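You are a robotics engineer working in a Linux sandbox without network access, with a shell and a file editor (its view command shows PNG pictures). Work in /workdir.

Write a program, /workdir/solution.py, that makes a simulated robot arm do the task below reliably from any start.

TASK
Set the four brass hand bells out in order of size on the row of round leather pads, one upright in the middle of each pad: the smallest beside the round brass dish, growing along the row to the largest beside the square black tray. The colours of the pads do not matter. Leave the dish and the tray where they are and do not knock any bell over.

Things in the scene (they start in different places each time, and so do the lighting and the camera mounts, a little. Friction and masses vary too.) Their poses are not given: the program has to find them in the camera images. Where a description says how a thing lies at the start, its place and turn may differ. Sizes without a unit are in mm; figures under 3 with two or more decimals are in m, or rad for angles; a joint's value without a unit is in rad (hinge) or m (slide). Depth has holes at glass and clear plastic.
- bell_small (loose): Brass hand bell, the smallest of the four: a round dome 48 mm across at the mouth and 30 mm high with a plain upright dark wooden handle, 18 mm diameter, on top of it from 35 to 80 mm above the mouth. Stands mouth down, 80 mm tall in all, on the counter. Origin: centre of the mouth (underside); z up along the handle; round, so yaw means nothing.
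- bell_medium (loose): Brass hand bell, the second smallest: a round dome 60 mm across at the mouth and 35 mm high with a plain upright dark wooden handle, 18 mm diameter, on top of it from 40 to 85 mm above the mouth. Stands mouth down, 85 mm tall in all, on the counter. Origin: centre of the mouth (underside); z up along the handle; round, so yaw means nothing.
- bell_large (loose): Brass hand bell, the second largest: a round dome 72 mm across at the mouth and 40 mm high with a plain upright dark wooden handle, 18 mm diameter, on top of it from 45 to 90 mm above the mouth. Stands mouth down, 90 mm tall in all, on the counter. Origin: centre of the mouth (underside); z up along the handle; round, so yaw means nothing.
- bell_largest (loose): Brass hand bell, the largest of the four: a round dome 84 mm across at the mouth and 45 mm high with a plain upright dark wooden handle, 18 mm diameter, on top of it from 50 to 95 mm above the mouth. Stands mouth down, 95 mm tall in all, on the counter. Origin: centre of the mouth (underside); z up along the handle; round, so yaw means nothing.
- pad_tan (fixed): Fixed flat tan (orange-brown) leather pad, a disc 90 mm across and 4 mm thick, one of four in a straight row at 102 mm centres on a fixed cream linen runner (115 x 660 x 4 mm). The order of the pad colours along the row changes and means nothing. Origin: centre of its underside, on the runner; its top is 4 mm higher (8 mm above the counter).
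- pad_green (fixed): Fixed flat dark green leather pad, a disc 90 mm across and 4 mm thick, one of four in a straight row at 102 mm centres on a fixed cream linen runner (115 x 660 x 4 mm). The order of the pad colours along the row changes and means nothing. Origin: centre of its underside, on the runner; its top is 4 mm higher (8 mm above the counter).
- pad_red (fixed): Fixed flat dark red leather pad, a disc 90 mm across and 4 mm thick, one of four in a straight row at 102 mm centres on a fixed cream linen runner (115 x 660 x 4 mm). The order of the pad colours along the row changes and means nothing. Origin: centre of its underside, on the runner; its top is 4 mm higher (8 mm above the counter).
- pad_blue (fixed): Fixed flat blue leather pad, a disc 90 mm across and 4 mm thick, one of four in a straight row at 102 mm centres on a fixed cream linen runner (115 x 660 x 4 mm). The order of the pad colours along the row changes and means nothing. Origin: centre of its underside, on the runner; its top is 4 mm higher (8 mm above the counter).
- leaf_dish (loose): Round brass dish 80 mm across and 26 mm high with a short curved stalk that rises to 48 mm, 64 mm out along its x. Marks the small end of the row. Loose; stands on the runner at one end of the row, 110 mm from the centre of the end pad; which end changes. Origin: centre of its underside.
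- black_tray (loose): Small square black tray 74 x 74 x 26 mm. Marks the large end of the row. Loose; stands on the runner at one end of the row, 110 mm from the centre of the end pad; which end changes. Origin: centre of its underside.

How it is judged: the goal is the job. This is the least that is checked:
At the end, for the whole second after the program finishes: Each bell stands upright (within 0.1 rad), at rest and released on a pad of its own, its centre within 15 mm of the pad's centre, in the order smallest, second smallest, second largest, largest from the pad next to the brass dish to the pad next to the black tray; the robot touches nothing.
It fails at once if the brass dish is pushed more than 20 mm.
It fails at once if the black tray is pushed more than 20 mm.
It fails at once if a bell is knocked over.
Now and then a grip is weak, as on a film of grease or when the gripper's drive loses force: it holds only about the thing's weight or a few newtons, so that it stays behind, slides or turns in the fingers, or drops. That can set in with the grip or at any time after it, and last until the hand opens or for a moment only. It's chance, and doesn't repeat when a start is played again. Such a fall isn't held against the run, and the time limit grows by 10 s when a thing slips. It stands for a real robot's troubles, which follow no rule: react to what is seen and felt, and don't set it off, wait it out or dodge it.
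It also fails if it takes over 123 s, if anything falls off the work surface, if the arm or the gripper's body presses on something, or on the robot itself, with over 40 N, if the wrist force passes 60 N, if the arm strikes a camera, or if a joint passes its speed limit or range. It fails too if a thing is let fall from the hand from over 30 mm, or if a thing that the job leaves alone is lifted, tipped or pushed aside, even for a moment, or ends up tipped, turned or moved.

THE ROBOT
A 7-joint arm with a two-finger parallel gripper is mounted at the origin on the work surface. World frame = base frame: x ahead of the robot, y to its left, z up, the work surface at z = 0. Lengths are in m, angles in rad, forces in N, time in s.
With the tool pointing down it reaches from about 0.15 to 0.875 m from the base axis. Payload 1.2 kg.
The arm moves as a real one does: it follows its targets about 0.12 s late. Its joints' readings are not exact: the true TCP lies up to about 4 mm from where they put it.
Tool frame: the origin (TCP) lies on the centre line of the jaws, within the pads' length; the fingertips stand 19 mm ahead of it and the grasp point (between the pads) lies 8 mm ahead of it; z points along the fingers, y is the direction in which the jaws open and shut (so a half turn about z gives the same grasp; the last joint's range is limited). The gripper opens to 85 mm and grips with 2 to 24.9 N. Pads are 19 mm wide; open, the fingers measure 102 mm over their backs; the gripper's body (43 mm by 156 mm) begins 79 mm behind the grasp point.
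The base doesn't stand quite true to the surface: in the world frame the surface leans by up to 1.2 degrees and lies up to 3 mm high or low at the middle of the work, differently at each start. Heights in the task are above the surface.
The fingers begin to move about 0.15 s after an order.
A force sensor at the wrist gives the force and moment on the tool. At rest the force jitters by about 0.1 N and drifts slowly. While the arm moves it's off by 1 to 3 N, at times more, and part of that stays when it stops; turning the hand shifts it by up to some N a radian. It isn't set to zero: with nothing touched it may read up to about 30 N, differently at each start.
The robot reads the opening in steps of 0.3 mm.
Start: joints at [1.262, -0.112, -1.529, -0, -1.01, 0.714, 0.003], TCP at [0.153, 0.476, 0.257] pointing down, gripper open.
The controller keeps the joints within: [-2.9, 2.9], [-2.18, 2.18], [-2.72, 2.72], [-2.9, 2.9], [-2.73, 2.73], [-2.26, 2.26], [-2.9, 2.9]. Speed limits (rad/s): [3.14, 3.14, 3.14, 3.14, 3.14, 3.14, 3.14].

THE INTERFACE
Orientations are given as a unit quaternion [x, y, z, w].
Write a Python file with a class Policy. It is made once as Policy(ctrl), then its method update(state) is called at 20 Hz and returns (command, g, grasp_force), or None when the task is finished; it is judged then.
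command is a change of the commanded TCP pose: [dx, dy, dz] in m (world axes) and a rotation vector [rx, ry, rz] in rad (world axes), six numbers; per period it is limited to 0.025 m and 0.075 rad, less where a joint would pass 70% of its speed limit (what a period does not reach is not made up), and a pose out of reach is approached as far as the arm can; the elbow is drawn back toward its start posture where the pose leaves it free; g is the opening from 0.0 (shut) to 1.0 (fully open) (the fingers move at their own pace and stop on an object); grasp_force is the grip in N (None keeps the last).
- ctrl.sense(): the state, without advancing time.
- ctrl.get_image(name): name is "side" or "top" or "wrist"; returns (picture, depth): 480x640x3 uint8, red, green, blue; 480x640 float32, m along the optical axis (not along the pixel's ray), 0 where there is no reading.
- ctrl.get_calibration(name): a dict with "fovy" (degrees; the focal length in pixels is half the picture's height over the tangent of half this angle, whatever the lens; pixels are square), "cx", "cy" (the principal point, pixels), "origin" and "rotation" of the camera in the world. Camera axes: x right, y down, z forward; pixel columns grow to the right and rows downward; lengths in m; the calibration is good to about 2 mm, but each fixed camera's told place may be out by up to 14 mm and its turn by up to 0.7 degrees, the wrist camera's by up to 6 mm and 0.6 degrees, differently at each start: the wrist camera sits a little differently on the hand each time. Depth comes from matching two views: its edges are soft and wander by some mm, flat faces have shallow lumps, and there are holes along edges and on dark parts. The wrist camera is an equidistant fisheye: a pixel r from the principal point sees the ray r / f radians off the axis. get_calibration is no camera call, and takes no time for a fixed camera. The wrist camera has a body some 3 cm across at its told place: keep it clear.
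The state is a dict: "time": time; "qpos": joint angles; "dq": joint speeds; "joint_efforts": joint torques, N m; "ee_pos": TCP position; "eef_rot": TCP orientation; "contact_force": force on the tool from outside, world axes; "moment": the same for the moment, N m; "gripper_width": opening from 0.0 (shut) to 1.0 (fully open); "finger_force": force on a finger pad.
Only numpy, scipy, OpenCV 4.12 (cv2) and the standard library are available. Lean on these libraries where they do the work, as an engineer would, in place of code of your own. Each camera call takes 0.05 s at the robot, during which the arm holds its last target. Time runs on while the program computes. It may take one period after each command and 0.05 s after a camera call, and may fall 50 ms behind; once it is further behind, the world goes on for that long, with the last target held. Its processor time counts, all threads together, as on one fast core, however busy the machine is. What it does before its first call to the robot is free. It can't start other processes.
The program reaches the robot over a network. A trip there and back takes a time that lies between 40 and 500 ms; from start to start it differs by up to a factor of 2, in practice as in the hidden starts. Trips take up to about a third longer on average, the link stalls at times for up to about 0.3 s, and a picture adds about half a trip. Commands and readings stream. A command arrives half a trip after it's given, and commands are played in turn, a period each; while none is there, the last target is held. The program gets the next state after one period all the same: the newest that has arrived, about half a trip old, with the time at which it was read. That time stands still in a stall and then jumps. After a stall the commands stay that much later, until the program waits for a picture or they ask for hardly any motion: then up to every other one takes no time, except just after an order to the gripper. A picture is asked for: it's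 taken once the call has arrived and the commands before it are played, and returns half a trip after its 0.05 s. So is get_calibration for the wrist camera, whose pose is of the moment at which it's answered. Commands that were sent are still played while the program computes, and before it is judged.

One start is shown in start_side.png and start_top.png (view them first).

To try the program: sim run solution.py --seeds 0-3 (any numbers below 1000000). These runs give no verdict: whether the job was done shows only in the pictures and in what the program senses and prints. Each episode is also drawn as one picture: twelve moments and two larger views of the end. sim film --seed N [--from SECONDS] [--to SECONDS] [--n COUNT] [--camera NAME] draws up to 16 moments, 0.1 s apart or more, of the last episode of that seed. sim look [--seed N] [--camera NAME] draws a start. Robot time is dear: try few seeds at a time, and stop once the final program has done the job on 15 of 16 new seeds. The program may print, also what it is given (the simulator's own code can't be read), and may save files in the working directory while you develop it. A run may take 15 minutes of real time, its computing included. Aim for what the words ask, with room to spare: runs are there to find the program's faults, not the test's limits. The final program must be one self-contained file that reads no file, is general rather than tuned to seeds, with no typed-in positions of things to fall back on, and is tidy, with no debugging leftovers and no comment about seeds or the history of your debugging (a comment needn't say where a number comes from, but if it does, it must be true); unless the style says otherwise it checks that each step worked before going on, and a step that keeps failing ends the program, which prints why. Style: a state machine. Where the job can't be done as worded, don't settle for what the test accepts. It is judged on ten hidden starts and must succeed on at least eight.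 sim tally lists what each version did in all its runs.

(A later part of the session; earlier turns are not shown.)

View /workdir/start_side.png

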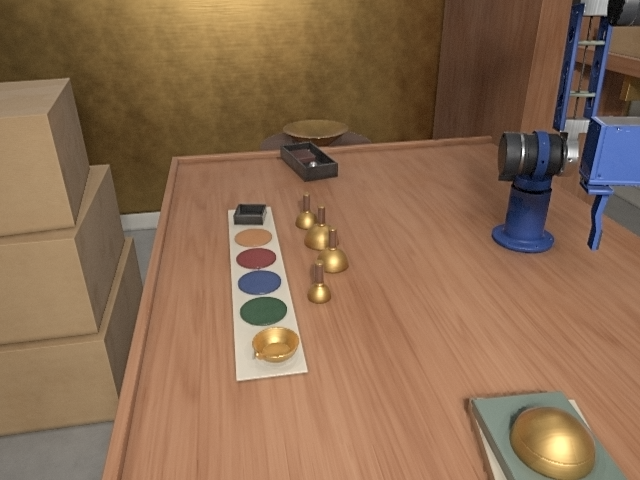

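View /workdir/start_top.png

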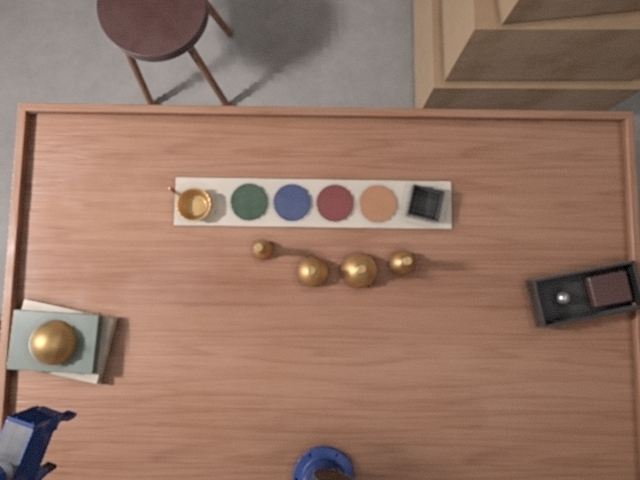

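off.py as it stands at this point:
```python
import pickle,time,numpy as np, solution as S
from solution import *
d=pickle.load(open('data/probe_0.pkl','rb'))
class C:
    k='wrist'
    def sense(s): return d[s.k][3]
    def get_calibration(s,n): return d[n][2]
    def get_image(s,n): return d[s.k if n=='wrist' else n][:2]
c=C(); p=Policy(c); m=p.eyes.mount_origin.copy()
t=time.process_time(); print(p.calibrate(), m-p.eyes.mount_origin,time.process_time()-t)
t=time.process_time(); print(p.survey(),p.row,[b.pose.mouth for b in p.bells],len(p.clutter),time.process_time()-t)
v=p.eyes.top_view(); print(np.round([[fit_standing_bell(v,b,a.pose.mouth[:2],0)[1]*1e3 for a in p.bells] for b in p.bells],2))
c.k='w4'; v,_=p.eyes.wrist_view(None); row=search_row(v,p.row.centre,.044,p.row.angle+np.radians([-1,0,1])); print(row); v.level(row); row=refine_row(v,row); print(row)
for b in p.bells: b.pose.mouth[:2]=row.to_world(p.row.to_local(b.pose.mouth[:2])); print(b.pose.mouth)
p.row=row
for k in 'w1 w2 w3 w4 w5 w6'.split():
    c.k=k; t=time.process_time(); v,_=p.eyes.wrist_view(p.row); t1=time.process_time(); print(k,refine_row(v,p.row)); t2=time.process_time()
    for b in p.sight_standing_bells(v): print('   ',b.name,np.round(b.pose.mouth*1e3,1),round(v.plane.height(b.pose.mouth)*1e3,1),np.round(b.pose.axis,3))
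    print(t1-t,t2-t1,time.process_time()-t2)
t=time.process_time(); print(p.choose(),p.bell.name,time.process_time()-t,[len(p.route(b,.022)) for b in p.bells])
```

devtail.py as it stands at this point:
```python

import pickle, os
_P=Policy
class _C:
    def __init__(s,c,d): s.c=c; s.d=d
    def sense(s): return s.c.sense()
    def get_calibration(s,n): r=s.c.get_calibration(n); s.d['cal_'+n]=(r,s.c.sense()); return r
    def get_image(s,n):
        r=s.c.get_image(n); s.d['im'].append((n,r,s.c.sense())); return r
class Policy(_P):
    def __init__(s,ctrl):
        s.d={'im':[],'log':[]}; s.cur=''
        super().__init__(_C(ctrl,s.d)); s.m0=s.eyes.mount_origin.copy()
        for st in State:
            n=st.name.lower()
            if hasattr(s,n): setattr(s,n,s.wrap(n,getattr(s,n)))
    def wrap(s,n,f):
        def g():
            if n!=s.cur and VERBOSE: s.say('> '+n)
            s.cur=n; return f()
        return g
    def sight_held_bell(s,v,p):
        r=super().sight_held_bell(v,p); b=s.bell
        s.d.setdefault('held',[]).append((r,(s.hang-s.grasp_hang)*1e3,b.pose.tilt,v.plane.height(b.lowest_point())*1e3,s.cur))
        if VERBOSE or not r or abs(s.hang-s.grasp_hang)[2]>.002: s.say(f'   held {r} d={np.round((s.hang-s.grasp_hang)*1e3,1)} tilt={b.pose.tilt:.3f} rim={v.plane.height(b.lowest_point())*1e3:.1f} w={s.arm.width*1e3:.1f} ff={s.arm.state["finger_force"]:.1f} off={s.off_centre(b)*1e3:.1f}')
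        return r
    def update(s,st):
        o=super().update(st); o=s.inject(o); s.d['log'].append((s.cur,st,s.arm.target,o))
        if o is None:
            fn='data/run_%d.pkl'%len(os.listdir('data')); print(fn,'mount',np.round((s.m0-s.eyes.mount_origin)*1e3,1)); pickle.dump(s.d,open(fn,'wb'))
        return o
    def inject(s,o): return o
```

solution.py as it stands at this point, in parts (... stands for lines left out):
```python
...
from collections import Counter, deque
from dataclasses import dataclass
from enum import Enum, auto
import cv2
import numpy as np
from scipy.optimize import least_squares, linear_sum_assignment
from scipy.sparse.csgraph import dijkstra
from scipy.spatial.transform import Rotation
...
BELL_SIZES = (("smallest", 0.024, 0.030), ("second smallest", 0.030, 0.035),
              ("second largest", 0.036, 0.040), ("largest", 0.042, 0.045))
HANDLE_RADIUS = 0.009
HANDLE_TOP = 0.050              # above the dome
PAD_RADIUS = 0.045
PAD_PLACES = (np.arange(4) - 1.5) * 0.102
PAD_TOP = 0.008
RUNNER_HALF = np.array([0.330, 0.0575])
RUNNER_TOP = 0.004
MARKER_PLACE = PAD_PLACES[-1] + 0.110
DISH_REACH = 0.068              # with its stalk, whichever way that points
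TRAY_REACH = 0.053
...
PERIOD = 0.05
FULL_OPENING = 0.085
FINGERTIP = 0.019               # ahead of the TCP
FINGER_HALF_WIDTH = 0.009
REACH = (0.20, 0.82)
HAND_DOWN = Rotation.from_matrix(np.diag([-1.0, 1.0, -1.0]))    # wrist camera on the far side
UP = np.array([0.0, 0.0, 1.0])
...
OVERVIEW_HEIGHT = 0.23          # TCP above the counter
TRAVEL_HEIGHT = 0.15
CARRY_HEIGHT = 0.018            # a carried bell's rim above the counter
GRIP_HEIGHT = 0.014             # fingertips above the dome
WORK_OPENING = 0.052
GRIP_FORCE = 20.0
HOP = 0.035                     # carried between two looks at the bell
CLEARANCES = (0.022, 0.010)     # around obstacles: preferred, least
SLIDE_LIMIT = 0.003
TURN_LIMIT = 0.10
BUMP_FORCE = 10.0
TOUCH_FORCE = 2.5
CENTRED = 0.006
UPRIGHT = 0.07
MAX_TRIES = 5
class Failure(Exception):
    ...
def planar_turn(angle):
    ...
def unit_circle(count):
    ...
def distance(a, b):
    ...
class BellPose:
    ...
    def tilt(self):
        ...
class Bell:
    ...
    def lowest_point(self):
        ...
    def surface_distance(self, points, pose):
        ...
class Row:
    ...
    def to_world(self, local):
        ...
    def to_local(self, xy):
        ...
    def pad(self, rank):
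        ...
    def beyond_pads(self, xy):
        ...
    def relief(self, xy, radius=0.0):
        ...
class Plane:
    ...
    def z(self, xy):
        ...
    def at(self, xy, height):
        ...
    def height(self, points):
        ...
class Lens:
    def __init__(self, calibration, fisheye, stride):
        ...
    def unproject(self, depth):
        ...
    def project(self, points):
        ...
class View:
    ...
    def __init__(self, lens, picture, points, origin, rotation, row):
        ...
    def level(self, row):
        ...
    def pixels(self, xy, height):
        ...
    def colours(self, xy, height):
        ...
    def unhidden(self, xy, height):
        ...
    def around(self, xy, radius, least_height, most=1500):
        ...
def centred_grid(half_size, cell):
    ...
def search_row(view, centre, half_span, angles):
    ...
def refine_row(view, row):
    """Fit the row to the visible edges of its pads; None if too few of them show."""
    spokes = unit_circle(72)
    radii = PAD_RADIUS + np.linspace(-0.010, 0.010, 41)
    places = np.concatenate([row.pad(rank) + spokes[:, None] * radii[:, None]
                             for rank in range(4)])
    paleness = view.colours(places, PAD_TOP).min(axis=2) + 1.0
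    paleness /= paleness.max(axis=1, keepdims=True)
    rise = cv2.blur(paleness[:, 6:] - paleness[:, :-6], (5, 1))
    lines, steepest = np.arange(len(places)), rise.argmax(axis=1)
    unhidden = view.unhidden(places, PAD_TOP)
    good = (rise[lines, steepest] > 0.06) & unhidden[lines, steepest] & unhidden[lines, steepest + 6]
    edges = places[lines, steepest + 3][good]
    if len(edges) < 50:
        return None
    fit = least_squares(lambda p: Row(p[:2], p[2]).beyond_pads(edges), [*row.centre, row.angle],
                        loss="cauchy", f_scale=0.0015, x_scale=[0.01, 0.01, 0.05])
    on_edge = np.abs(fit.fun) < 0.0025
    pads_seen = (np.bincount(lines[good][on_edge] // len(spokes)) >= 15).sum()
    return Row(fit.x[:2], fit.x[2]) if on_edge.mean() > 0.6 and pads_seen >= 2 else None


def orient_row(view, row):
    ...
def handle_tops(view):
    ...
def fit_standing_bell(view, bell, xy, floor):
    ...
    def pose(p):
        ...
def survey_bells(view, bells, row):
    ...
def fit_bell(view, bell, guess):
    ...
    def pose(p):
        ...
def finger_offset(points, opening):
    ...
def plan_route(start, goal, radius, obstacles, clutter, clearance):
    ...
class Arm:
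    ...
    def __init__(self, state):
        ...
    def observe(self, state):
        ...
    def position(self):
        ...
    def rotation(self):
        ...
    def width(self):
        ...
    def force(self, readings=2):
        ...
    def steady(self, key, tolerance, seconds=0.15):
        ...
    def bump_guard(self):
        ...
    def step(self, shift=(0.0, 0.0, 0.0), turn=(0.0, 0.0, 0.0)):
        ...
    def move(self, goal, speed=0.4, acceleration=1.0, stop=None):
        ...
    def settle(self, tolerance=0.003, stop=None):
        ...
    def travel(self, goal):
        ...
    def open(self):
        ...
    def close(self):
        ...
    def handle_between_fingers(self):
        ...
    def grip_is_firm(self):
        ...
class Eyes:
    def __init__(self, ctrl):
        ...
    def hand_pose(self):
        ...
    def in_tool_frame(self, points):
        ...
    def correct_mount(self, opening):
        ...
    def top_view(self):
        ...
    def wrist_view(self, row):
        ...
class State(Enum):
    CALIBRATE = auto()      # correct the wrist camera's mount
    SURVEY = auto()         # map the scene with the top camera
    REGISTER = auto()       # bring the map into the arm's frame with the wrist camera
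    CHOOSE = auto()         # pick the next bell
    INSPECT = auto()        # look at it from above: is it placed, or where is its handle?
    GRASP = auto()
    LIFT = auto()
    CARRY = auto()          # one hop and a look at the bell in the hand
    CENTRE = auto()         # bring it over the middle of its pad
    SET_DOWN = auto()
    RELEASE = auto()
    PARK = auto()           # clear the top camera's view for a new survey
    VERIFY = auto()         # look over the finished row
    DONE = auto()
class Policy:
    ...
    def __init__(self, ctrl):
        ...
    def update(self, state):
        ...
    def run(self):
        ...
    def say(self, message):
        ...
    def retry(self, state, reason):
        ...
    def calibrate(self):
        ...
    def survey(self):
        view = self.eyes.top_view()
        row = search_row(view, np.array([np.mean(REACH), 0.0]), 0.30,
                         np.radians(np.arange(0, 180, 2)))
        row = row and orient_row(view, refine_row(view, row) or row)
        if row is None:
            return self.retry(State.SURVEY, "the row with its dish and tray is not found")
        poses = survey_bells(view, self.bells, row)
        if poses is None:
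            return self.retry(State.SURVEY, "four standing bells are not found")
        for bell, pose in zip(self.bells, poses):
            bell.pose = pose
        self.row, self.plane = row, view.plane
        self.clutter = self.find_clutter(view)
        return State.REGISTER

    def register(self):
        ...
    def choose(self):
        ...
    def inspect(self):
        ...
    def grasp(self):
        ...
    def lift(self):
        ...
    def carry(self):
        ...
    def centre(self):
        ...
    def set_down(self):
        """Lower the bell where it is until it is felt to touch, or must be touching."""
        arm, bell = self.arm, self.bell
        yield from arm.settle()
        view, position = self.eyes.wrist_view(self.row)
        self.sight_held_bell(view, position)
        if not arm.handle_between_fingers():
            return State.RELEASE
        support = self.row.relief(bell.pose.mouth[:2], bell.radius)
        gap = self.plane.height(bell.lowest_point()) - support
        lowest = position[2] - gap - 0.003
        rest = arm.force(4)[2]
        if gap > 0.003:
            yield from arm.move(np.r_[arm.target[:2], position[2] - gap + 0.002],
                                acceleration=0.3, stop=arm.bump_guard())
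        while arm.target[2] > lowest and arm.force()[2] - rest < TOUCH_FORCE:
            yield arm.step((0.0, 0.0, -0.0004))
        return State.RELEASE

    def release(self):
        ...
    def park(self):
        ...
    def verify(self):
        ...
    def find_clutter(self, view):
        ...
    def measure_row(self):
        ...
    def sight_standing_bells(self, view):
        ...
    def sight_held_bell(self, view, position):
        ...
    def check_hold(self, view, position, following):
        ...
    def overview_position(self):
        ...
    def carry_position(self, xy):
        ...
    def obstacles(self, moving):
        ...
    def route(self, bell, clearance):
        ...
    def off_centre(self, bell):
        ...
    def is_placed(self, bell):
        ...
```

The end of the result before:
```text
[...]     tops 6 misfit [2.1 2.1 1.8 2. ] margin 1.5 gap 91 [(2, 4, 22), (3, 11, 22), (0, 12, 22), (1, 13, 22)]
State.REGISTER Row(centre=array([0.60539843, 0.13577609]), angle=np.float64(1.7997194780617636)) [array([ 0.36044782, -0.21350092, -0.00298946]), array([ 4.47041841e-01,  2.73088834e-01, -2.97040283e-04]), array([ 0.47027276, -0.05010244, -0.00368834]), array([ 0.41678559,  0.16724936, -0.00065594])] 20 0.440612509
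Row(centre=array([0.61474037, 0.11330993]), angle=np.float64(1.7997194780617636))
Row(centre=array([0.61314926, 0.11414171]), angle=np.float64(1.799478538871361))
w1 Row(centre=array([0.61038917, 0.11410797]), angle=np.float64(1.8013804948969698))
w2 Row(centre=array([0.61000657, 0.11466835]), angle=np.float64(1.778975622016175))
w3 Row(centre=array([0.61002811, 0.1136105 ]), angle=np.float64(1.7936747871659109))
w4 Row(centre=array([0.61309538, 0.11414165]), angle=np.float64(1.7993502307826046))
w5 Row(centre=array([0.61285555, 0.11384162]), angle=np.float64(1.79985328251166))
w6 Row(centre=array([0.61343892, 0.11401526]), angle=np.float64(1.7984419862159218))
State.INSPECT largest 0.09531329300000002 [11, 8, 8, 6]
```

```bash
cd /workdir; python3 - <<'E'
s=open('solution.py').read()
a=s.index("    paleness = view.colours(places"); b=s.index("    edges = places[")
s=s[:a]+'''    colours, unhidden = view.colours(places, PAD_TOP), view.unhidden(places, PAD_TOP)
    linen = colours[:, -8:][unhidden[:, -8:]]
    if len(linen) == 0:
        return None
    # The part of a colour that isn't the linen's is the same in light and in shadow on the linen.
    linen = np.median(linen, axis=0)
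    tint = np.linalg.norm(np.cross(colours, linen / np.linalg.norm(linen)), axis=2)
    fall = cv2.blur(tint[:, :-6] - tint[:, 6:], (5, 1))
    lines, steepest = np.arange(len(places)), fall.argmax(axis=1)
    good = (fall[lines, steepest] > 4.0) & unhidden[lines, steepest] & unhidden[lines, steepest + 6]
'''+s[b:]
s=s.replace("    # The part of a colour that isn't the linen's is the same in light and in shadow on the linen.\n","    # Tint is the part of a colour that isn't the linen's: a shadow on the linen has none.\n")
open('solution.py','w').write(s)
s=open('devtail.py').read()
s=s.replace("s.d['im'].append((n,r,s.c.sense())); return r","s.d['im'].append((n,(r[0],r[1].astype('f4')),s.c.sense())); return r")
s=s.replace("        if o is None:\n","        if o is None:\n            ims=s.d['im']; keep=sorted({0,1,2,len(ims)-1}|{j for i in s.marks[:3] for j in range(i-2,min(i+2,len(ims)))}); s.d['im']={i:ims[i] for i in keep if 0<=i<len(ims)}\n            h=s.d.get('held'); h and print('held: max slide %.1f min rim %.1f max tilt %.3f'%(max(-x[1][2] for x in h),min(x[3] for x in h),max(x[2] for x in h)))\n")
s=s.replace("s.cur=''\n","s.cur=''; s.marks=[]\n",1).replace("    def inject(s,o)","    def retry(s,st,r): s.marks.append(len(s.d['im'])); return super().retry(st,r)\n    def inject(s,o)")
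open('devtail.py','w').write(s)
E
export OMP_NUM_THREADS=1 OPENBLAS_NUM_THREADS=1; python3 off2.py | sed 's/np.float32//g' | grep score; python3 off.py | grep -E "^w.*Row|INSPECT"
(cat solution.py devtail.py; echo VERBOSE=False) > dev.py; sim run dev.py --seeds 4,11,13,15
```

```text
516702 mount [ 4.3 -1. ] score 0.74/0.28 True 215 in 0.68 med -1.1 [(75.0), (3.0)] [ 0.61 -0.06] 73
516702 mount [3.3 4.8] score 0.72/0.26 True 210 in 0.78 med -1.0 [(79.0), (4.0)] [0.6  0.14] 104
516702 mount [0.6 0.7] score 0.77/0.27 True 209 in 0.67 med -1.2 [(67.0), (3.0)] [ 0.61 -0.03] 91
516702 mount [5.8 0.1] score 0.74/0.28 True 209 in 0.70 med -0.9 [(2.0), (89.0)] [0.62 0.06] 89
516702 mount [-0.1  0.9] score 0.72/0.31 True 211 in 0.66 med -1.4 [(3.0), (85.0)] [0.63 0.08] 106
516702 mount [-3.  -0.6] score 0.63/0.26 True 211 in 0.69 med -1.2 [(63.0), (3.0)] [0.64 0.13] 87
516702 mount [ 1.1 -0.9] score 0.72/0.28 True 211 in 0.77 med -1.0 [(10.0), (58.0)] [ 0.67 -0.07] 89
516702 mount [0.6 2.8] score 0.77/0.27 True 213 in 0.71 med -1.3 [(74.0), (3.0)] [0.63 0.03] 86
516702 mount [2.8 3.3] score 0.75/0.29 True 215 in 0.75 med -0.9 [(63.0), (3.0)] [0.63 0.08] 96
516702 mount [ 1.1 -1.6] score 0.73/0.28 True 205 in 0.69 med -1.1 [(68.0), (6.0)] [0.67 0.02] 85
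516702 mount [4.4 4.7] score 0.78/0.27 True 209 in 0.80 med -1.2 [(2.0), (79.0)] [ 0.65 -0.04] 90
516702 mount [ 5.6 -0.7] score 0.68/0.25 True 209 in 0.75 med -1.3 [(64.0), (5.0)] [0.53 0.09] 102
516702 mount [-1.   1.6] score 0.77/0.28 True 211 in 0.72 med -1.3 [(2.0), (91.0)] [0.61 0.04] 84
516702 mount [ 1.1 -2. ] score 0.66/0.25 True 214 in 0.73 med -1.1 [(9.0), (81.0)] [0.63 0.15] 111
516702 mount [ 3.5 -0.4] score 0.74/0.27 True 210 in 0.76 med -1.0 [(2.0), (96.0)] [0.68 0.02] 97
516702 mount [0.  6.4] score 0.68/0.25 True 215 in 0.75 med -1.2 [(11.0), (98.0)] [0.65 0.11] 96
w1 Row(centre=array([0.61556257, 0.11485731]), angle=np.float64(1.7980288802608224))
w2 Row(centre=array([0.61248447, 0.11592458]), angle=np.float64(1.7907467467410136))
w3 Row(centre=array([0.61392166, 0.11553232]), angle=np.float64(1.8020862322076616))
w4 Row(centre=array([0.61394236, 0.11471158]), angle=np.float64(1.8021513274250978))
w5 Row(centre=array([0.61384429, 0.11434501]), angle=np.float64(1.8018690552219867))
w6 Row(centre=array([0.61433483, 0.11476633]), angle=np.float64(1.8019254315021254))
State.INSPECT largest 0.11146057499999995 [11, 8, 8, 6]
seed 4: ran (84.29 s, 1.18 s of it while the program computed)
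  peaks (forces smoothed over 0.04 s; joint_speed as a share of its limit): {'wrist_N': 6.36, 'joint_speed': 0.27}
  printed:
      18.7 s  the second largest bell stands 0.8 mm from its pad's centre
      35.4 s  the second smallest bell stands 1.9 mm from its pad's centre
      53.1 s  the smallest bell stands 0.6 mm from its pad's centre
      63.8 s     held True d=[ 0.5  0.4 -2.1] tilt=0.007 rim=18.0 w=17.5 ff=20.0 off=232.6
      64.5 s     held True d=[ 0.1  0.3 -2.4] tilt=0.013 rim=17.5 w=17.5 ff=20.0 off=201.0
      65.2 s     held True d=[ 0.2  0.3 -2.8] tilt=0.010 rim=17.8 w=17.5 ff=20.0 off=170.5
      65.9 s     held True d=[ 0.5  0.3 -3.1] tilt=0.006 rim=18.0 w=17.5 ff=20.0 off=141.4
      65.9 s  the largest bell has slid in the fingers
      66.9 s     held True d=[ 0.1  0.7 -3.4] tilt=0.010 rim=17.6 w=17.5 ff=20.0 off=144.6
      80.9 s  the largest bell stands 1.4 mm from its pad's centre
      82.6 s  done: from the dish to the tray the bells stand 0.8, 2.5, 1.2, 1.1 mm off centre
    held: max slide 3.4 min rim 15.7 max tilt 0.027
    data/run_2.pkl mount [-0.1  0.9  0. ]
seed 11: ran (68.55 s, 0.88 s of it while the program computed)
  peaks (forces smoothed over 0.04 s; joint_speed as a share of its limit): {'wrist_N': 7.76, 'joint_speed': 0.28}
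  printed:
      18.1 s  the second largest bell stands 2.1 mm from its pad's centre
      31.5 s  the smallest bell stands 1.0 mm from its pad's centre
      48.1 s  the second smallest bell stands 1.3 mm from its pad's centre
      65.1 s  the largest bell stands 1.8 mm from its pad's centre
      66.8 s  done: from the dish to the tray the bells stand 1.2, 1.1, 2.7, 2.5 mm off centre
    held: max slide 0.2 min rim 15.9 max tilt 0.023
    data/run_3.pkl mount [ 5.5 -0.7  0. ]
seed 13: ran (72.56 s, 1.28 s of it while the program computed)
  peaks (forces smoothed over 0.04 s; joint_speed as a share of its limit): {'wrist_N': 7.21, 'joint_speed': 0.25}
  printed:
      19.5 s  the second largest bell stands 1.7 mm from its pad's centre
      34.7 s  the largest bell stands 2.4 mm from its pad's centre
      51.1 s  the smallest bell stands 1.5 mm from its pad's centre
      69.0 s  the second smallest bell stands 1.8 mm from its pad's centre
      70.8 s  done: from the dish to the tray the bells stand 1.6, 1.8, 1.8, 2.9 mm off centre
    held: max slide 0.2 min rim 17.3 max tilt 0.018
    data/run_1.pkl mount [ 1.1 -2.   0. ]
seed 15: ran (72.82 s, 1.04 s of it while the program computed)
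  peaks (forces smoothed over 0.04 s; joint_speed as a share of its limit): {'wrist_N': 6.83, 'joint_speed': 0.25}
  printed:
      16.8 s  the second largest bell stands 0.5 mm from its pad's centre
      33.1 s  the largest bell stands 0.4 mm from its pad's centre
      51.4 s  the smallest bell stands 0.9 mm from its pad's centre
      69.6 s  the second smallest bell stands 0.8 mm from its pad's centre
      71.2 s  done: from the dish to the tray the bells stand 1.3, 0.9, 0.5, 1.3 mm off centre
    held: max slide 0.0 min rim 17.2 max tilt 0.021
    data/run_4.pkl mount [0.  6.4 0. ]
seed 4 drawn, picture: /workdir/pics/film_22_4.png
seed 11 drawn, picture: /workdir/pics/film_22_11.png
seed 13 drawn, picture: /workdir/pics/film_22_13.png
seed 15 drawn, picture: /workdir/pics/film_22_15.png
4 run
```

```bash
cd /workdir; cat > off3.py <<'E'
import pickle,glob,numpy as np, solution as S
from solution import *
ls=S.least_squares; last={}
def spy(f,*a,**k): last['e']=f.__closure__[0].cell_contents; return ls(f,*a,**k)
S.least_squares=spy
tiles=[]
for n in (1,2,3,4):
    d=pickle.load(open(f'data/run_{n}.pkl','rb')); ims=d['im']
    class C:
        i=None
        def sense(s): return d['cal_wrist'][1] if s.i is None else ims[s.i][2]
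        def get_calibration(s,n): return d['cal_'+n][0]
        def get_image(s,n): return ims[s.i][1]
    c=C(); p=Policy(c); c.i=0; p.calibrate(); c.i=1; p.survey(); v=p.eyes.top_view(); refine_row(v,p.row)
    def draw(v,crop=None):
        im=v.picture[...,::-1].copy(); px=v.pixels(last['e'],.008)
        if crop: cc=px.mean(0).astype(int)-[160,80]; im=cv2.resize(im[cc[1]:cc[1]+160,cc[0]:cc[0]+320],None,fx=2,fy=2); px=(px-cc+.5)*2-.5
        for q in px: cv2.circle(im,tuple(np.round(q).astype(int).tolist()),1,(0,255,0),-1)
        return im[:320]
    t=[draw(v,1)]
    c.i=2; v,_=p.eyes.wrist_view(None); r=search_row(v,p.row.centre,.044,p.row.angle+np.radians(range(-2,3))); v.level(r); r=refine_row(v,r); t.append(draw(v))
    c.i=max(ims); v,_=p.eyes.wrist_view(r); print(r,refine_row(v,r),len(last['e'])); t.append(draw(v)); tiles.append(np.hstack(t))
    if n==2:
        print([round(x[1][2],1) for x in d['held']])
        k=0
        for cur,st,tg,o in d['log']:
            if cur in('set_down','release') and k<45: k+=1; print(cur,round(st['time'],2),round(tg[2]*1e3,1),round(st['ee_pos'][2]*1e3,1),np.round(st['contact_force'],1),round(st['gripper_width']*85,1))
cv2.imwrite('m.png',np.vstack(tiles))
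E
python3 off3.py
```

View /workdir/m.png

```text
Row(centre=array([0.62031699, 0.13913515]), angle=np.float64(5.071785412960733)) Row(centre=array([0.61949766, 0.1393861 ]), angle=np.float64(5.072645688429075)) 187
Row(centre=array([0.63296081, 0.07833964]), angle=np.float64(5.003686605441204)) Row(centre=array([0.63286189, 0.07826804]), angle=np.float64(5.004098246351449)) 205
[np.float64(0.4), np.float64(0.4), np.float64(0.2), np.float64(0.4), np.float64(0.3), np.float64(0.3), np.float64(0.2), np.float64(0.3), np.float64(0.4), np.float64(0.5), np.float64(0.5), np.float64(0.2), np.float64(0.1), np.float64(0.1), np.float64(-0.0), np.float64(-0.1), np.float64(-0.2), np.float64(-0.2), np.float64(-0.2), np.float64(-0.2), np.float64(0.1), np.float64(0.3), np.float64(0.1), np.float64(0.2), np.float64(0.2), np.float64(0.1), np.float64(0.2), np.float64(0.2), np.float64(0.2), np.float64(0.2), np.float64(0.2), np.float64(0.2), np.float64(0.2), np.float64(0.1), np.float64(0.5), np.float64(0.6), np.float64(0.1), np.float64(-0.4), np.float64(-0.8), np.float64(-1.3), np.float64(-1.5), np.float64(-1.9), np.float64(-2.1), np.float64(-2.4), np.float64(-2.8), np.float64(-3.1), np.float64(-3.4), np.float64(0.5), np.float64(0.4), np.float64(0.5), np.float64(0.5), np.float64(0.4), np.float64(0.4), np.float64(0.3)]
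set_down 15.75 87.3 87.5 [-7.1 -0.4 -3.9] 17.5
set_down 15.8 87.0 87.4 [-7.  -0.3 -3.9] 17.5
set_down 16.09 86.1 87.3 [-7.1 -0.6 -4.4] 17.5
set_down 16.13 84.9 87.3 [-6.9 -0.4 -4.2] 17.5
set_down 16.18 83.5 87.3 [-7.6 -0.2 -4.2] 17.5
set_down 16.24 82.1 87.3 [-7.5 -0.5 -4. ] 17.5
set_down 16.29 80.8 87.3 [-7.7 -0.9 -4.2] 17.5
set_down 16.34 80.0 87.0 [-7.3 -0.7 -4.5] 17.5
set_down 16.38 79.6 86.6 [-7.5 -0.4 -4.3] 17.5
set_down 16.44 79.2 85.8 [-7.3 -0.5 -3.9] 17.5
set_down 16.48 78.8 85.3 [-7.6 -0.2 -3.2] 17.5
set_down 16.51 78.4 84.9 [-6.8 -0.3 -3.7] 17.5
set_down 16.57 78.0 83.3 [-6.2 -1.4 -4.5] 17.5
set_down 16.63 77.6 81.9 [-5.7 -1.2 -4.1] 17.5
set_down 16.68 77.2 81.0 [-6.4 -1.1 -3.7] 17.5
set_down 16.73 76.8 80.1 [-7.  -0.3 -4.3] 17.5
set_down 16.77 76.4 79.6 [-6.9 -0.4 -4. ] 17.5
set_down 16.84 76.0 78.9 [-7.3 -0.3 -3.9] 17.5
set_down 16.88 75.6 78.5 [-7.2 -0.1 -4. ] 17.5
set_down 16.93 75.2 78.1 [-7.1 -0.3 -2.2] 17.5
set_down 16.98 74.8 78.1 [-7.4 -0.8 -1.9] 17.5
release 17.03 74.8 78.1 [-7.6 -0.6 -0.7] 17.5
release 17.09 74.8 78.0 [-8.2 -0.6  0.6] 17.5
release 17.14 74.8 78.0 [-8.6 -0.6  1.7] 17.5
release 17.18 74.8 78.0 [-8.4 -0.3  2.7] 17.5
release 17.23 74.8 78.0 [-8.6 -0.8  4. ] 17.5
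release 17.28 74.8 78.0 [-8.7 -0.7  4.4] 17.5
release 17.33 74.8 77.9 [-8.9 -0.6  1.3] 18.2
release 17.38 74.8 76.8 [-6.4 -0.7 -1.2] 21.3
release 17.44 74.8 75.0 [-6.3 -0.5 -2.6] 28.5
release 17.48 74.8 74.4 [-6.5 -0.6 -2.6] 33.7
release 17.52 74.8 74.1 [-7.1  0.4 -2.4] 39.2
release 17.58 74.8 74.0 [-6.5 -0.  -2.2] 46.7
release 17.64 75.9 74.0 [-6.6 -0.8 -2.4] 50.5
release 17.68 78.8 74.0 [-6.1 -0.2 -2.1] 51.2
release 17.73 83.3 73.9 [-6.5 -0.4 -2.1] 51.9
release 17.77 89.0 73.9 [-6.1 -0.3 -2.3] 51.9
release 17.83 95.6 73.9 [-6.7 -0.5 -2. ] 51.9
release 17.88 102.9 73.8 [-6.8  0.2 -2.4] 51.9
release 17.93 110.5 73.8 [-6.7  0.3 -2.2] 51.9
release 17.98 118.1 74.3 [-6.5 -0.3 -3.3] 51.9
release 18.04 125.4 79.2 [-7.6 -0.8 -1.7] 51.9
release 18.08 132.1 84.5 [-5.2 -1.8 -2.2] 51.9
release 18.13 137.8 92.4 [-6.5 -0.2 -1.7] 51.9
release 18.19 142.3 102.4 [-6.9 -1.  -2.9] 51.9
Row(centre=array([0.54500399, 0.08213108]), angle=np.float64(1.8009171969689455)) Row(centre=array([0.54561619, 0.08244217]), angle=np.float64(1.803407832171494)) 212
Row(centre=array([0.65066794, 0.10184694]), angle=np.float64(4.832730450126248)) Row(centre=array([0.65074165, 0.10469077]), angle=np.float64(4.833929615970576)) 213
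```

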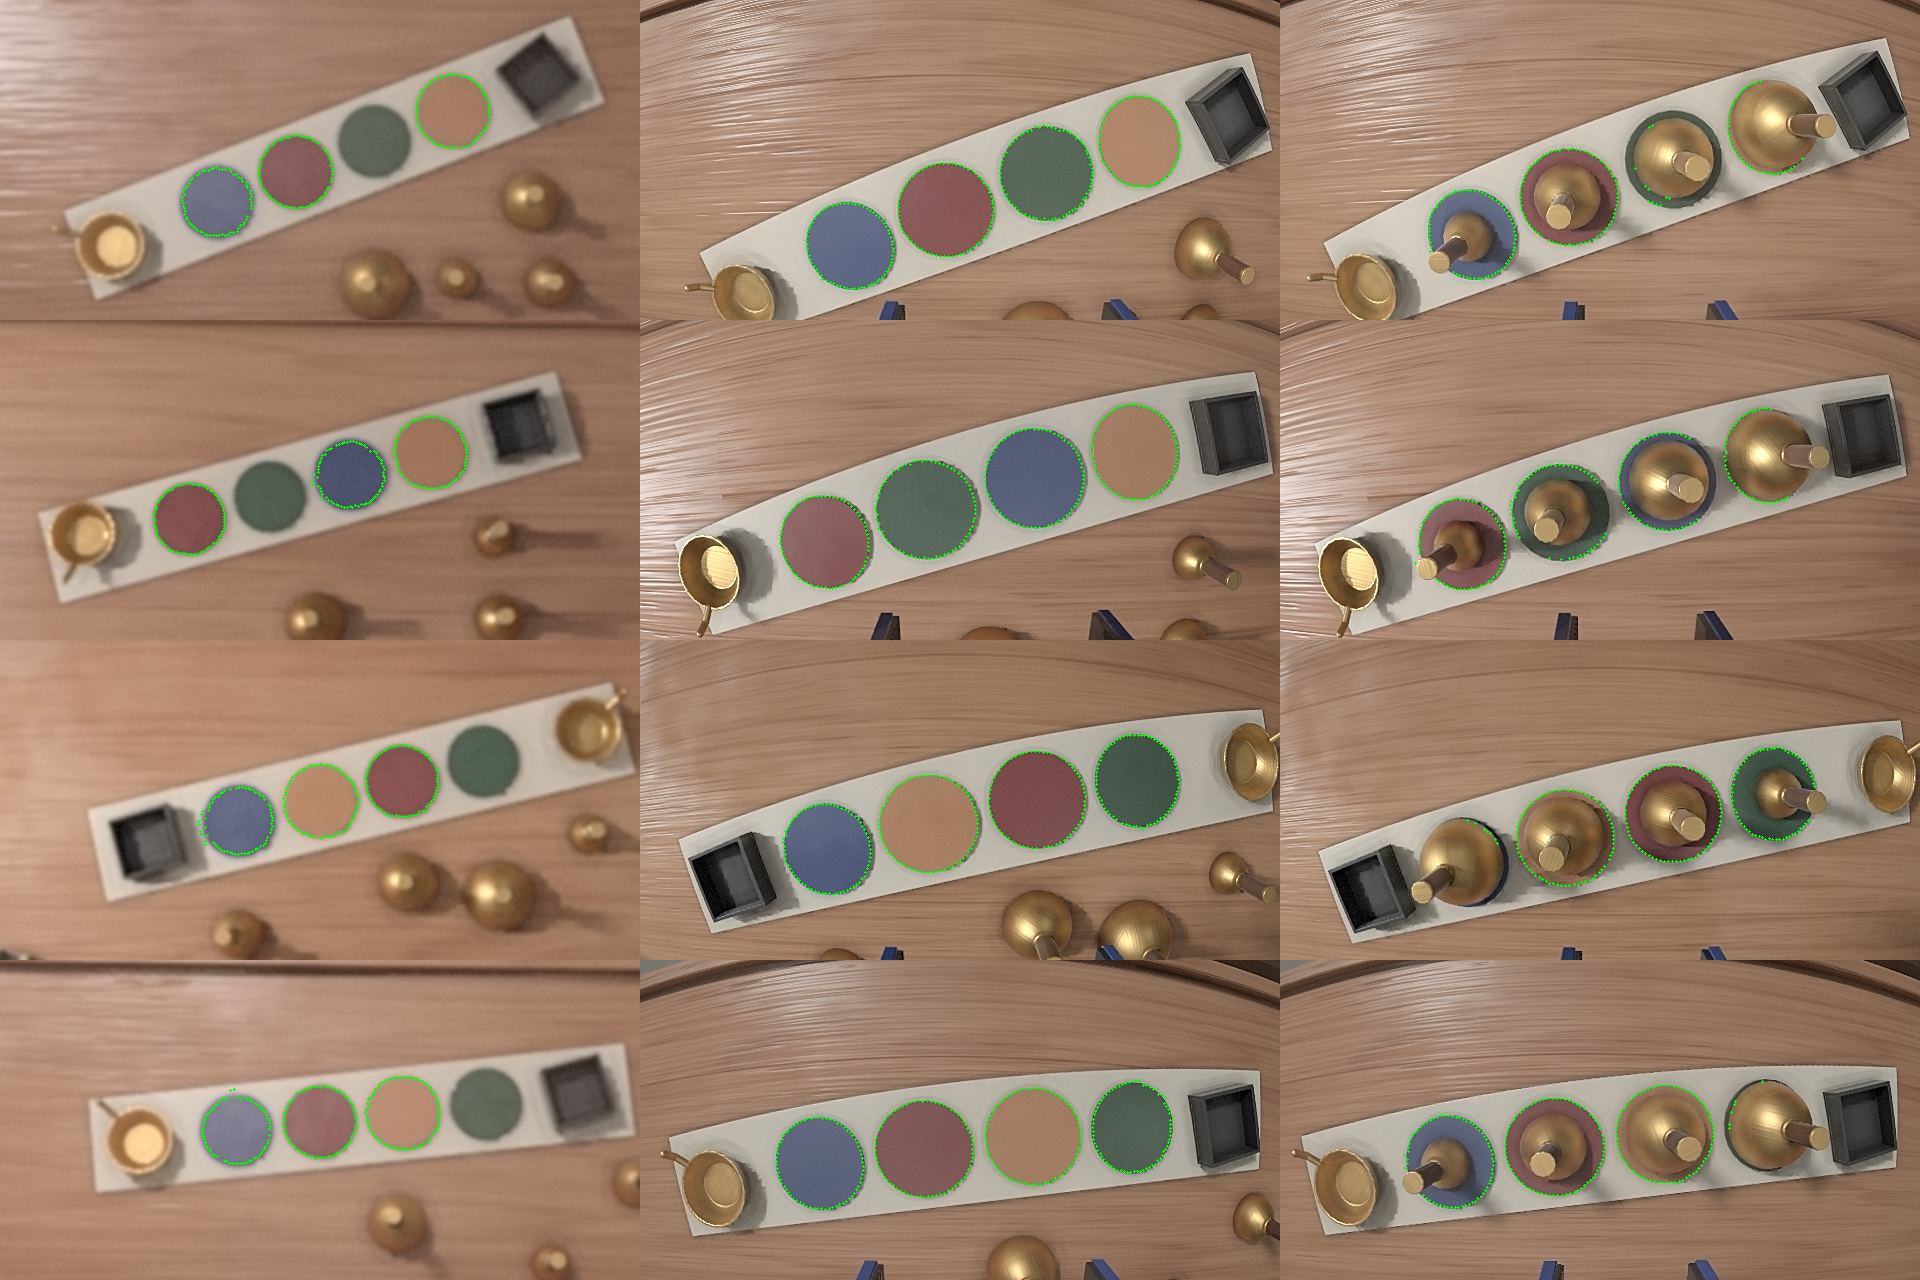

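```bash
cd /workdir; python3 - <<'E'
s=open('solution.py').read()
s=s.replace("        row = row and orient_row(view, refine_row(view, row) or row)\n","""        row = row and search_row(view, row.centre, 0.008,
                                 row.angle + np.radians([-1.0, -0.5, 0.0, 0.5, 1.0]))
        row = row and orient_row(view, row)
""")
s=s.replace("lowest = position[2] - gap - 0.003","lowest = position[2] - gap - 0.002")
open('solution.py','w').write(s)
E
cat > inj.py <<'E'

_Q=Policy
class Policy(_Q):
    """fault injection: one fault per bell"""
    def __init__(s,c): super().__init__(c); s.done=set(); s.on=None; s.n=0
    def update(s,st):
        if s.on and s.on!='blip': st=dict(st,finger_force=20.0)
        return super().update(st)
    def inject(s,o):
        if o is None: return o
        b=s.bell
        if s.on and s.arm.opening>0: s.on=None
        if b and b not in s.done and s.cur in('lift','carry','centre'):
            kind=KINDS[b.rank]
            near=abs(s.row.to_local(s.arm.target[:2])[1])<RUNNER_HALF[1]+b.radius+0.022
            if (kind=='behind' and s.cur=='lift') or (s.cur=='carry' and near):
                s.on=kind; s.n=0; s.done.add(b); s.say('INJECT '+kind+' '+b.name)
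        if s.on:
            s.n+=1
            if s.on in('loose','behind'): return o[0],0.0186/.085,o[2]
            if s.on=='weak': return o[0],o[1],2.0
            if s.on=='blip' and s.n<6: return o[0],0.021/.085,o[2]
        return o
E
(cat solution.py devtail.py inj.py; echo "VERBOSE=False; KINDS=['loose','blip','behind','loose']") > dev.py; sim run dev.py --seeds 2,9
```

```text
seed 2: ran (98.27 s, 0.73 s of it while the program computed)
  peaks (forces smoothed over 0.04 s; joint_speed as a share of its limit): {'wrist_N': 3.12, 'joint_speed': 0.27}
  printed:
      11.3 s  INJECT loose smallest
      11.6 s     held True d=[ -2.4   0.  -19.3] tilt=0.008 rim=0.5 w=18.2 ff=20.0 off=129.1
      11.6 s  the smallest bell has slid in the fingers
      12.6 s     held True d=[ -2.3   0.2 -18.8] tilt=0.008 rim=0.5 w=18.6 ff=20.0 off=129.7
      26.7 s  the smallest bell stands 1.8 mm from its pad's centre
      31.7 s  INJECT behind second largest
      32.6 s     held True d=[  0.7   0.8 -19. ] tilt=0.004 rim=1.1 w=18.6 ff=20.0 off=215.4
      32.6 s  the second largest bell has slid in the fingers
      33.0 s     held True d=[  0.2   1.  -19.1] tilt=0.008 rim=1.0 w=18.6 ff=20.0 off=215.6
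      46.9 s  the second largest bell stands 2.6 mm from its pad's centre
      55.9 s  INJECT blip second smallest
      56.5 s  the second smallest bell's hop is cut short
      57.5 s     held True d=[  0.2   0.5 -19.1] tilt=0.003 rim=0.8 w=17.5 ff=20.0 off=211.1
      70.8 s  the second smallest bell stands 1.8 mm from its pad's centre
      81.4 s  INJECT loose largest
      81.7 s     held True d=[ -2.    0.7 -20.2] tilt=0.001 rim=1.3 w=18.2 ff=20.0 off=151.7
      81.7 s  the largest bell has slid in the fingers
      83.2 s     held True d=[ -1.5   0.7 -19.5] tilt=0.007 rim=1.0 w=18.6 ff=20.0 off=154.0
      94.8 s  the largest bell stands 3.5 mm from its pad's centre
      96.6 s  done: from the dish to the tray the bells stand 2.5, 2.5, 2.2, 3.1 mm off centre
    held: max slide 20.2 min rim 0.5 max tilt 0.010
    data/run_6.pkl mount [5.9 0.1 0. ]
seed 9: ran (87.44 s, 1.51 s of it while the program computed)
  peaks (forces smoothed over 0.04 s; joint_speed as a share of its limit): {'wrist_N': 6.07, 'joint_speed': 0.27}
  printed:
      10.9 s  INJECT loose smallest
      11.2 s     held True d=[ -1.9  -0.4 -19.4] tilt=0.011 rim=0.3 w=18.2 ff=20.0 off=85.5
      11.2 s  the smallest bell has slid in the fingers
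      11.6 s     held True d=[ -4.9  -0.5 -18.1] tilt=0.012 rim=0.2 w=18.6 ff=20.0 off=89.0
      22.7 s  the smallest bell stands 1.5 mm from its pad's centre
      29.3 s  INJECT loose largest
      29.5 s     held True d=[-0.6  0.3 -3.5] tilt=0.008 rim=14.7 w=17.5 ff=20.0 off=124.1
      29.5 s  the largest bell has slid in the fingers
      29.9 s     held True d=[ -0.1  -0.3 -18. ] tilt=0.018 rim=0.4 w=18.6 ff=20.0 off=124.7
      41.1 s  the largest bell stands 1.8 mm from its pad's centre
      47.7 s  INJECT blip second smallest
      48.2 s  the second smallest bell's hop is cut short
      48.4 s     held True d=[ -0.3  -1.1 -18. ] tilt=0.018 rim=0.2 w=21.0 ff=0.0 off=185.9
      61.3 s  the second smallest bell stands 1.1 mm from its pad's centre
      65.5 s  INJECT behind second largest
      66.4 s     held True d=[ -0.2  -0.9 -16.2] tilt=0.022 rim=0.4 w=18.6 ff=20.0 off=405.8
      66.4 s  the second largest bell has slid in the fingers
      66.7 s     held True d=[ -0.6  -0.8 -16.6] tilt=0.021 rim=0.5 w=18.6 ff=20.0 off=406.0
      84.4 s  the second largest bell stands 1.8 mm from its pad's centre
      85.8 s  done: from the dish to the tray the bells stand 1.7, 0.9, 1.5, 2.4 mm off centre
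    held: max slide 19.4 min rim 0.2 max tilt 0.024
    data/run_5.pkl mount [ 1.1 -1.4  0. ]
seed 2 drawn, picture: /workdir/pics/film_24_2.png
seed 9 drawn, picture: /workdir/pics/film_24_9.png
2 run
```

```bash
cd /workdir; cat > inj.py <<'E'

_Q=Policy
class Policy(_Q):
    """fault injection: one fault per bell"""
    def __init__(s,c): s.done=set(); s.on=None; s.n=0; s.blind=BLIND; super().__init__(c)
    def update(s,st):
        if s.on: st=dict(st,finger_force=20.0)
        return super().update(st)
    def carry(s):
        b=s.bell; kind,where=KINDS[b.rank]
        if kind and b not in s.done:
            if (where=='edge' and s.row.relief(s.hops[0],b.radius-0.008)>0) or (where=='pad' and len(s.hops)<=2) or (where=='last' and len(s.hops)==1):
                s.on=kind; s.done.add(b); s.say(f'INJECT {kind} {where} {b.name}')
        return super().carry()
    def sight_standing_bells(s,v):
        r=super().sight_standing_bells(v)
        if s.bell in s.done and not s.bell.placed: s.say(f'   seen {s.bell in r} tilt {s.bell.pose.tilt:.3f} h {v.plane.height(s.bell.pose.mouth)*1e3:.1f}')
        if s.blind and sum(b.placed for b in s.bells)==2: s.blind=False; return []
        return r
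    def inject(s,o):
        if o is None: return o
        if s.on and s.arm.opening>0: s.on=None
        if s.on=='loose': return o[0],0.0180/.085,o[2]
        if s.on=='weak': return o[0],o[1],2.0
        return o
E
(cat solution.py devtail.py inj.py; echo "VERBOSE=False; BLIND=False; KINDS=[('loose','edge'),('loose','pad'),('loose','edge'),('weak','edge')]") > dev.py; sim run dev.py --seeds 7,12
(cat solution.py devtail.py inj.py; echo "VERBOSE=False; BLIND=True; KINDS=[('loose','pad'),('loose','last'),(None,'edge'),('loose','pad')]") > dev.py; sim run dev.py --seeds 3
```

```text
seed 7: stopped at 7.60 s: the program stopped with an error, or used up its computing time (7.6 s, 0.55 s of it while the program computed)
  peaks (forces smoothed over 0.04 s; joint_speed as a share of its limit): {'wrist_N': 3.36, 'joint_speed': 0.28}
  printed:
    Traceback (most recent call last):
      File "/workdir/dev.py", line 901, in update
        return super().update(st)
               ~~~~~~~~~~~~~~^^^^
      File "/workdir/dev.py", line 886, in update
        o=super().update(st); o=s.inject(o); s.d['log'].append((s.cur,st,s.arm.target,o))
      File "/workdir/dev.py", line 589, in update
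        return next(self.commands, None)
      File "/workdir/dev.py", line 596, in run
        state = outcome if isinstance(outcome, State) else (yield from outcome)
                                                            ^^^^^^^^^^^^^^^^^^
      File "/workdir/dev.py", line 669, in inspect
        if bell not in self.sight_standing_bells(view):
                       ~~~~~~~~~~~~~~~~~~~~~~~~~^^^^^^
      File "/workdir/dev.py", line 910, in sight_standing_bells
        if s.bell in s.done and not s.bell.placed: s.say(f'   seen {s.bell in r} tilt {s.bell.pose.tilt:.3f} h {v.plane.height(s.bell.pose.mouth)*1e3:.1f}')
           ^^^^^^^^^^^^^^^^
    TypeError: argument of type 'function' is not iterable
seed 12: stopped at 7.42 s: the program stopped with an error, or used up its computing time (7.42 s, 0.57 s of it while the program computed)
  peaks (forces smoothed over 0.04 s; joint_speed as a share of its limit): {'wrist_N': 3.48, 'joint_speed': 0.28}
  printed:
    Traceback (most recent call last):
      File "/workdir/dev.py", line 901, in update
        return super().update(st)
               ~~~~~~~~~~~~~~^^^^
      File "/workdir/dev.py", line 886, in update
        o=super().update(st); o=s.inject(o); s.d['log'].append((s.cur,st,s.arm.target,o))
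      File "/workdir/dev.py", line 589, in update
        return next(self.commands, None)
      File "/workdir/dev.py", line 596, in run
        state = outcome if isinstance(outcome, State) else (yield from outcome)
                                                            ^^^^^^^^^^^^^^^^^^
      File "/workdir/dev.py", line 669, in inspect
        if bell not in self.sight_standing_bells(view):
                       ~~~~~~~~~~~~~~~~~~~~~~~~~^^^^^^
      File "/workdir/dev.py", line 910, in sight_standing_bells
        if s.bell in s.done and not s.bell.placed: s.say(f'   seen {s.bell in r} tilt {s.bell.pose.tilt:.3f} h {v.plane.height(s.bell.pose.mouth)*1e3:.1f}')
           ^^^^^^^^^^^^^^^^
    TypeError: argument of type 'function' is not iterable
seed 7 drawn, picture: /workdir/pics/film_26_7.png
seed 12 drawn, picture: /workdir/pics/film_26_12.png
2 run
seed 3: stopped at 6.00 s: the program stopped with an error, or used up its computing time (6.0 s, 0.47 s of it while the program computed)
  peaks (forces smoothed over 0.04 s; joint_speed as a share of its limit): {'wrist_N': 1.16, 'joint_speed': 0.29}
  printed:
    Traceback (most recent call last):
      File "/workdir/dev.py", line 901, in update
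        return super().update(st)
               ~~~~~~~~~~~~~~^^^^
      File "/workdir/dev.py", line 886, in update
        o=super().update(st); o=s.inject(o); s.d['log'].append((s.cur,st,s.arm.target,o))
      File "/workdir/dev.py", line 589, in update
        return next(self.commands, None)
      File "/workdir/dev.py", line 596, in run
        state = outcome if isinstance(outcome, State) else (yield from outcome)
                                                            ^^^^^^^^^^^^^^^^^^
      File "/workdir/dev.py", line 669, in inspect
        if bell not in self.sight_standing_bells(view):
                       ~~~~~~~~~~~~~~~~~~~~~~~~~^^^^^^
      File "/workdir/dev.py", line 910, in sight_standing_bells
        if s.bell in s.done and not s.bell.placed: s.say(f'   seen {s.bell in r} tilt {s.bell.pose.tilt:.3f} h {v.plane.height(s.bell.pose.mouth)*1e3:.1f}')
           ^^^^^^^^^^^^^^^^
    TypeError: argument of type 'function' is not iterable
seed 3 drawn, picture: /workdir/pics/film_27_3.png
1 run
```

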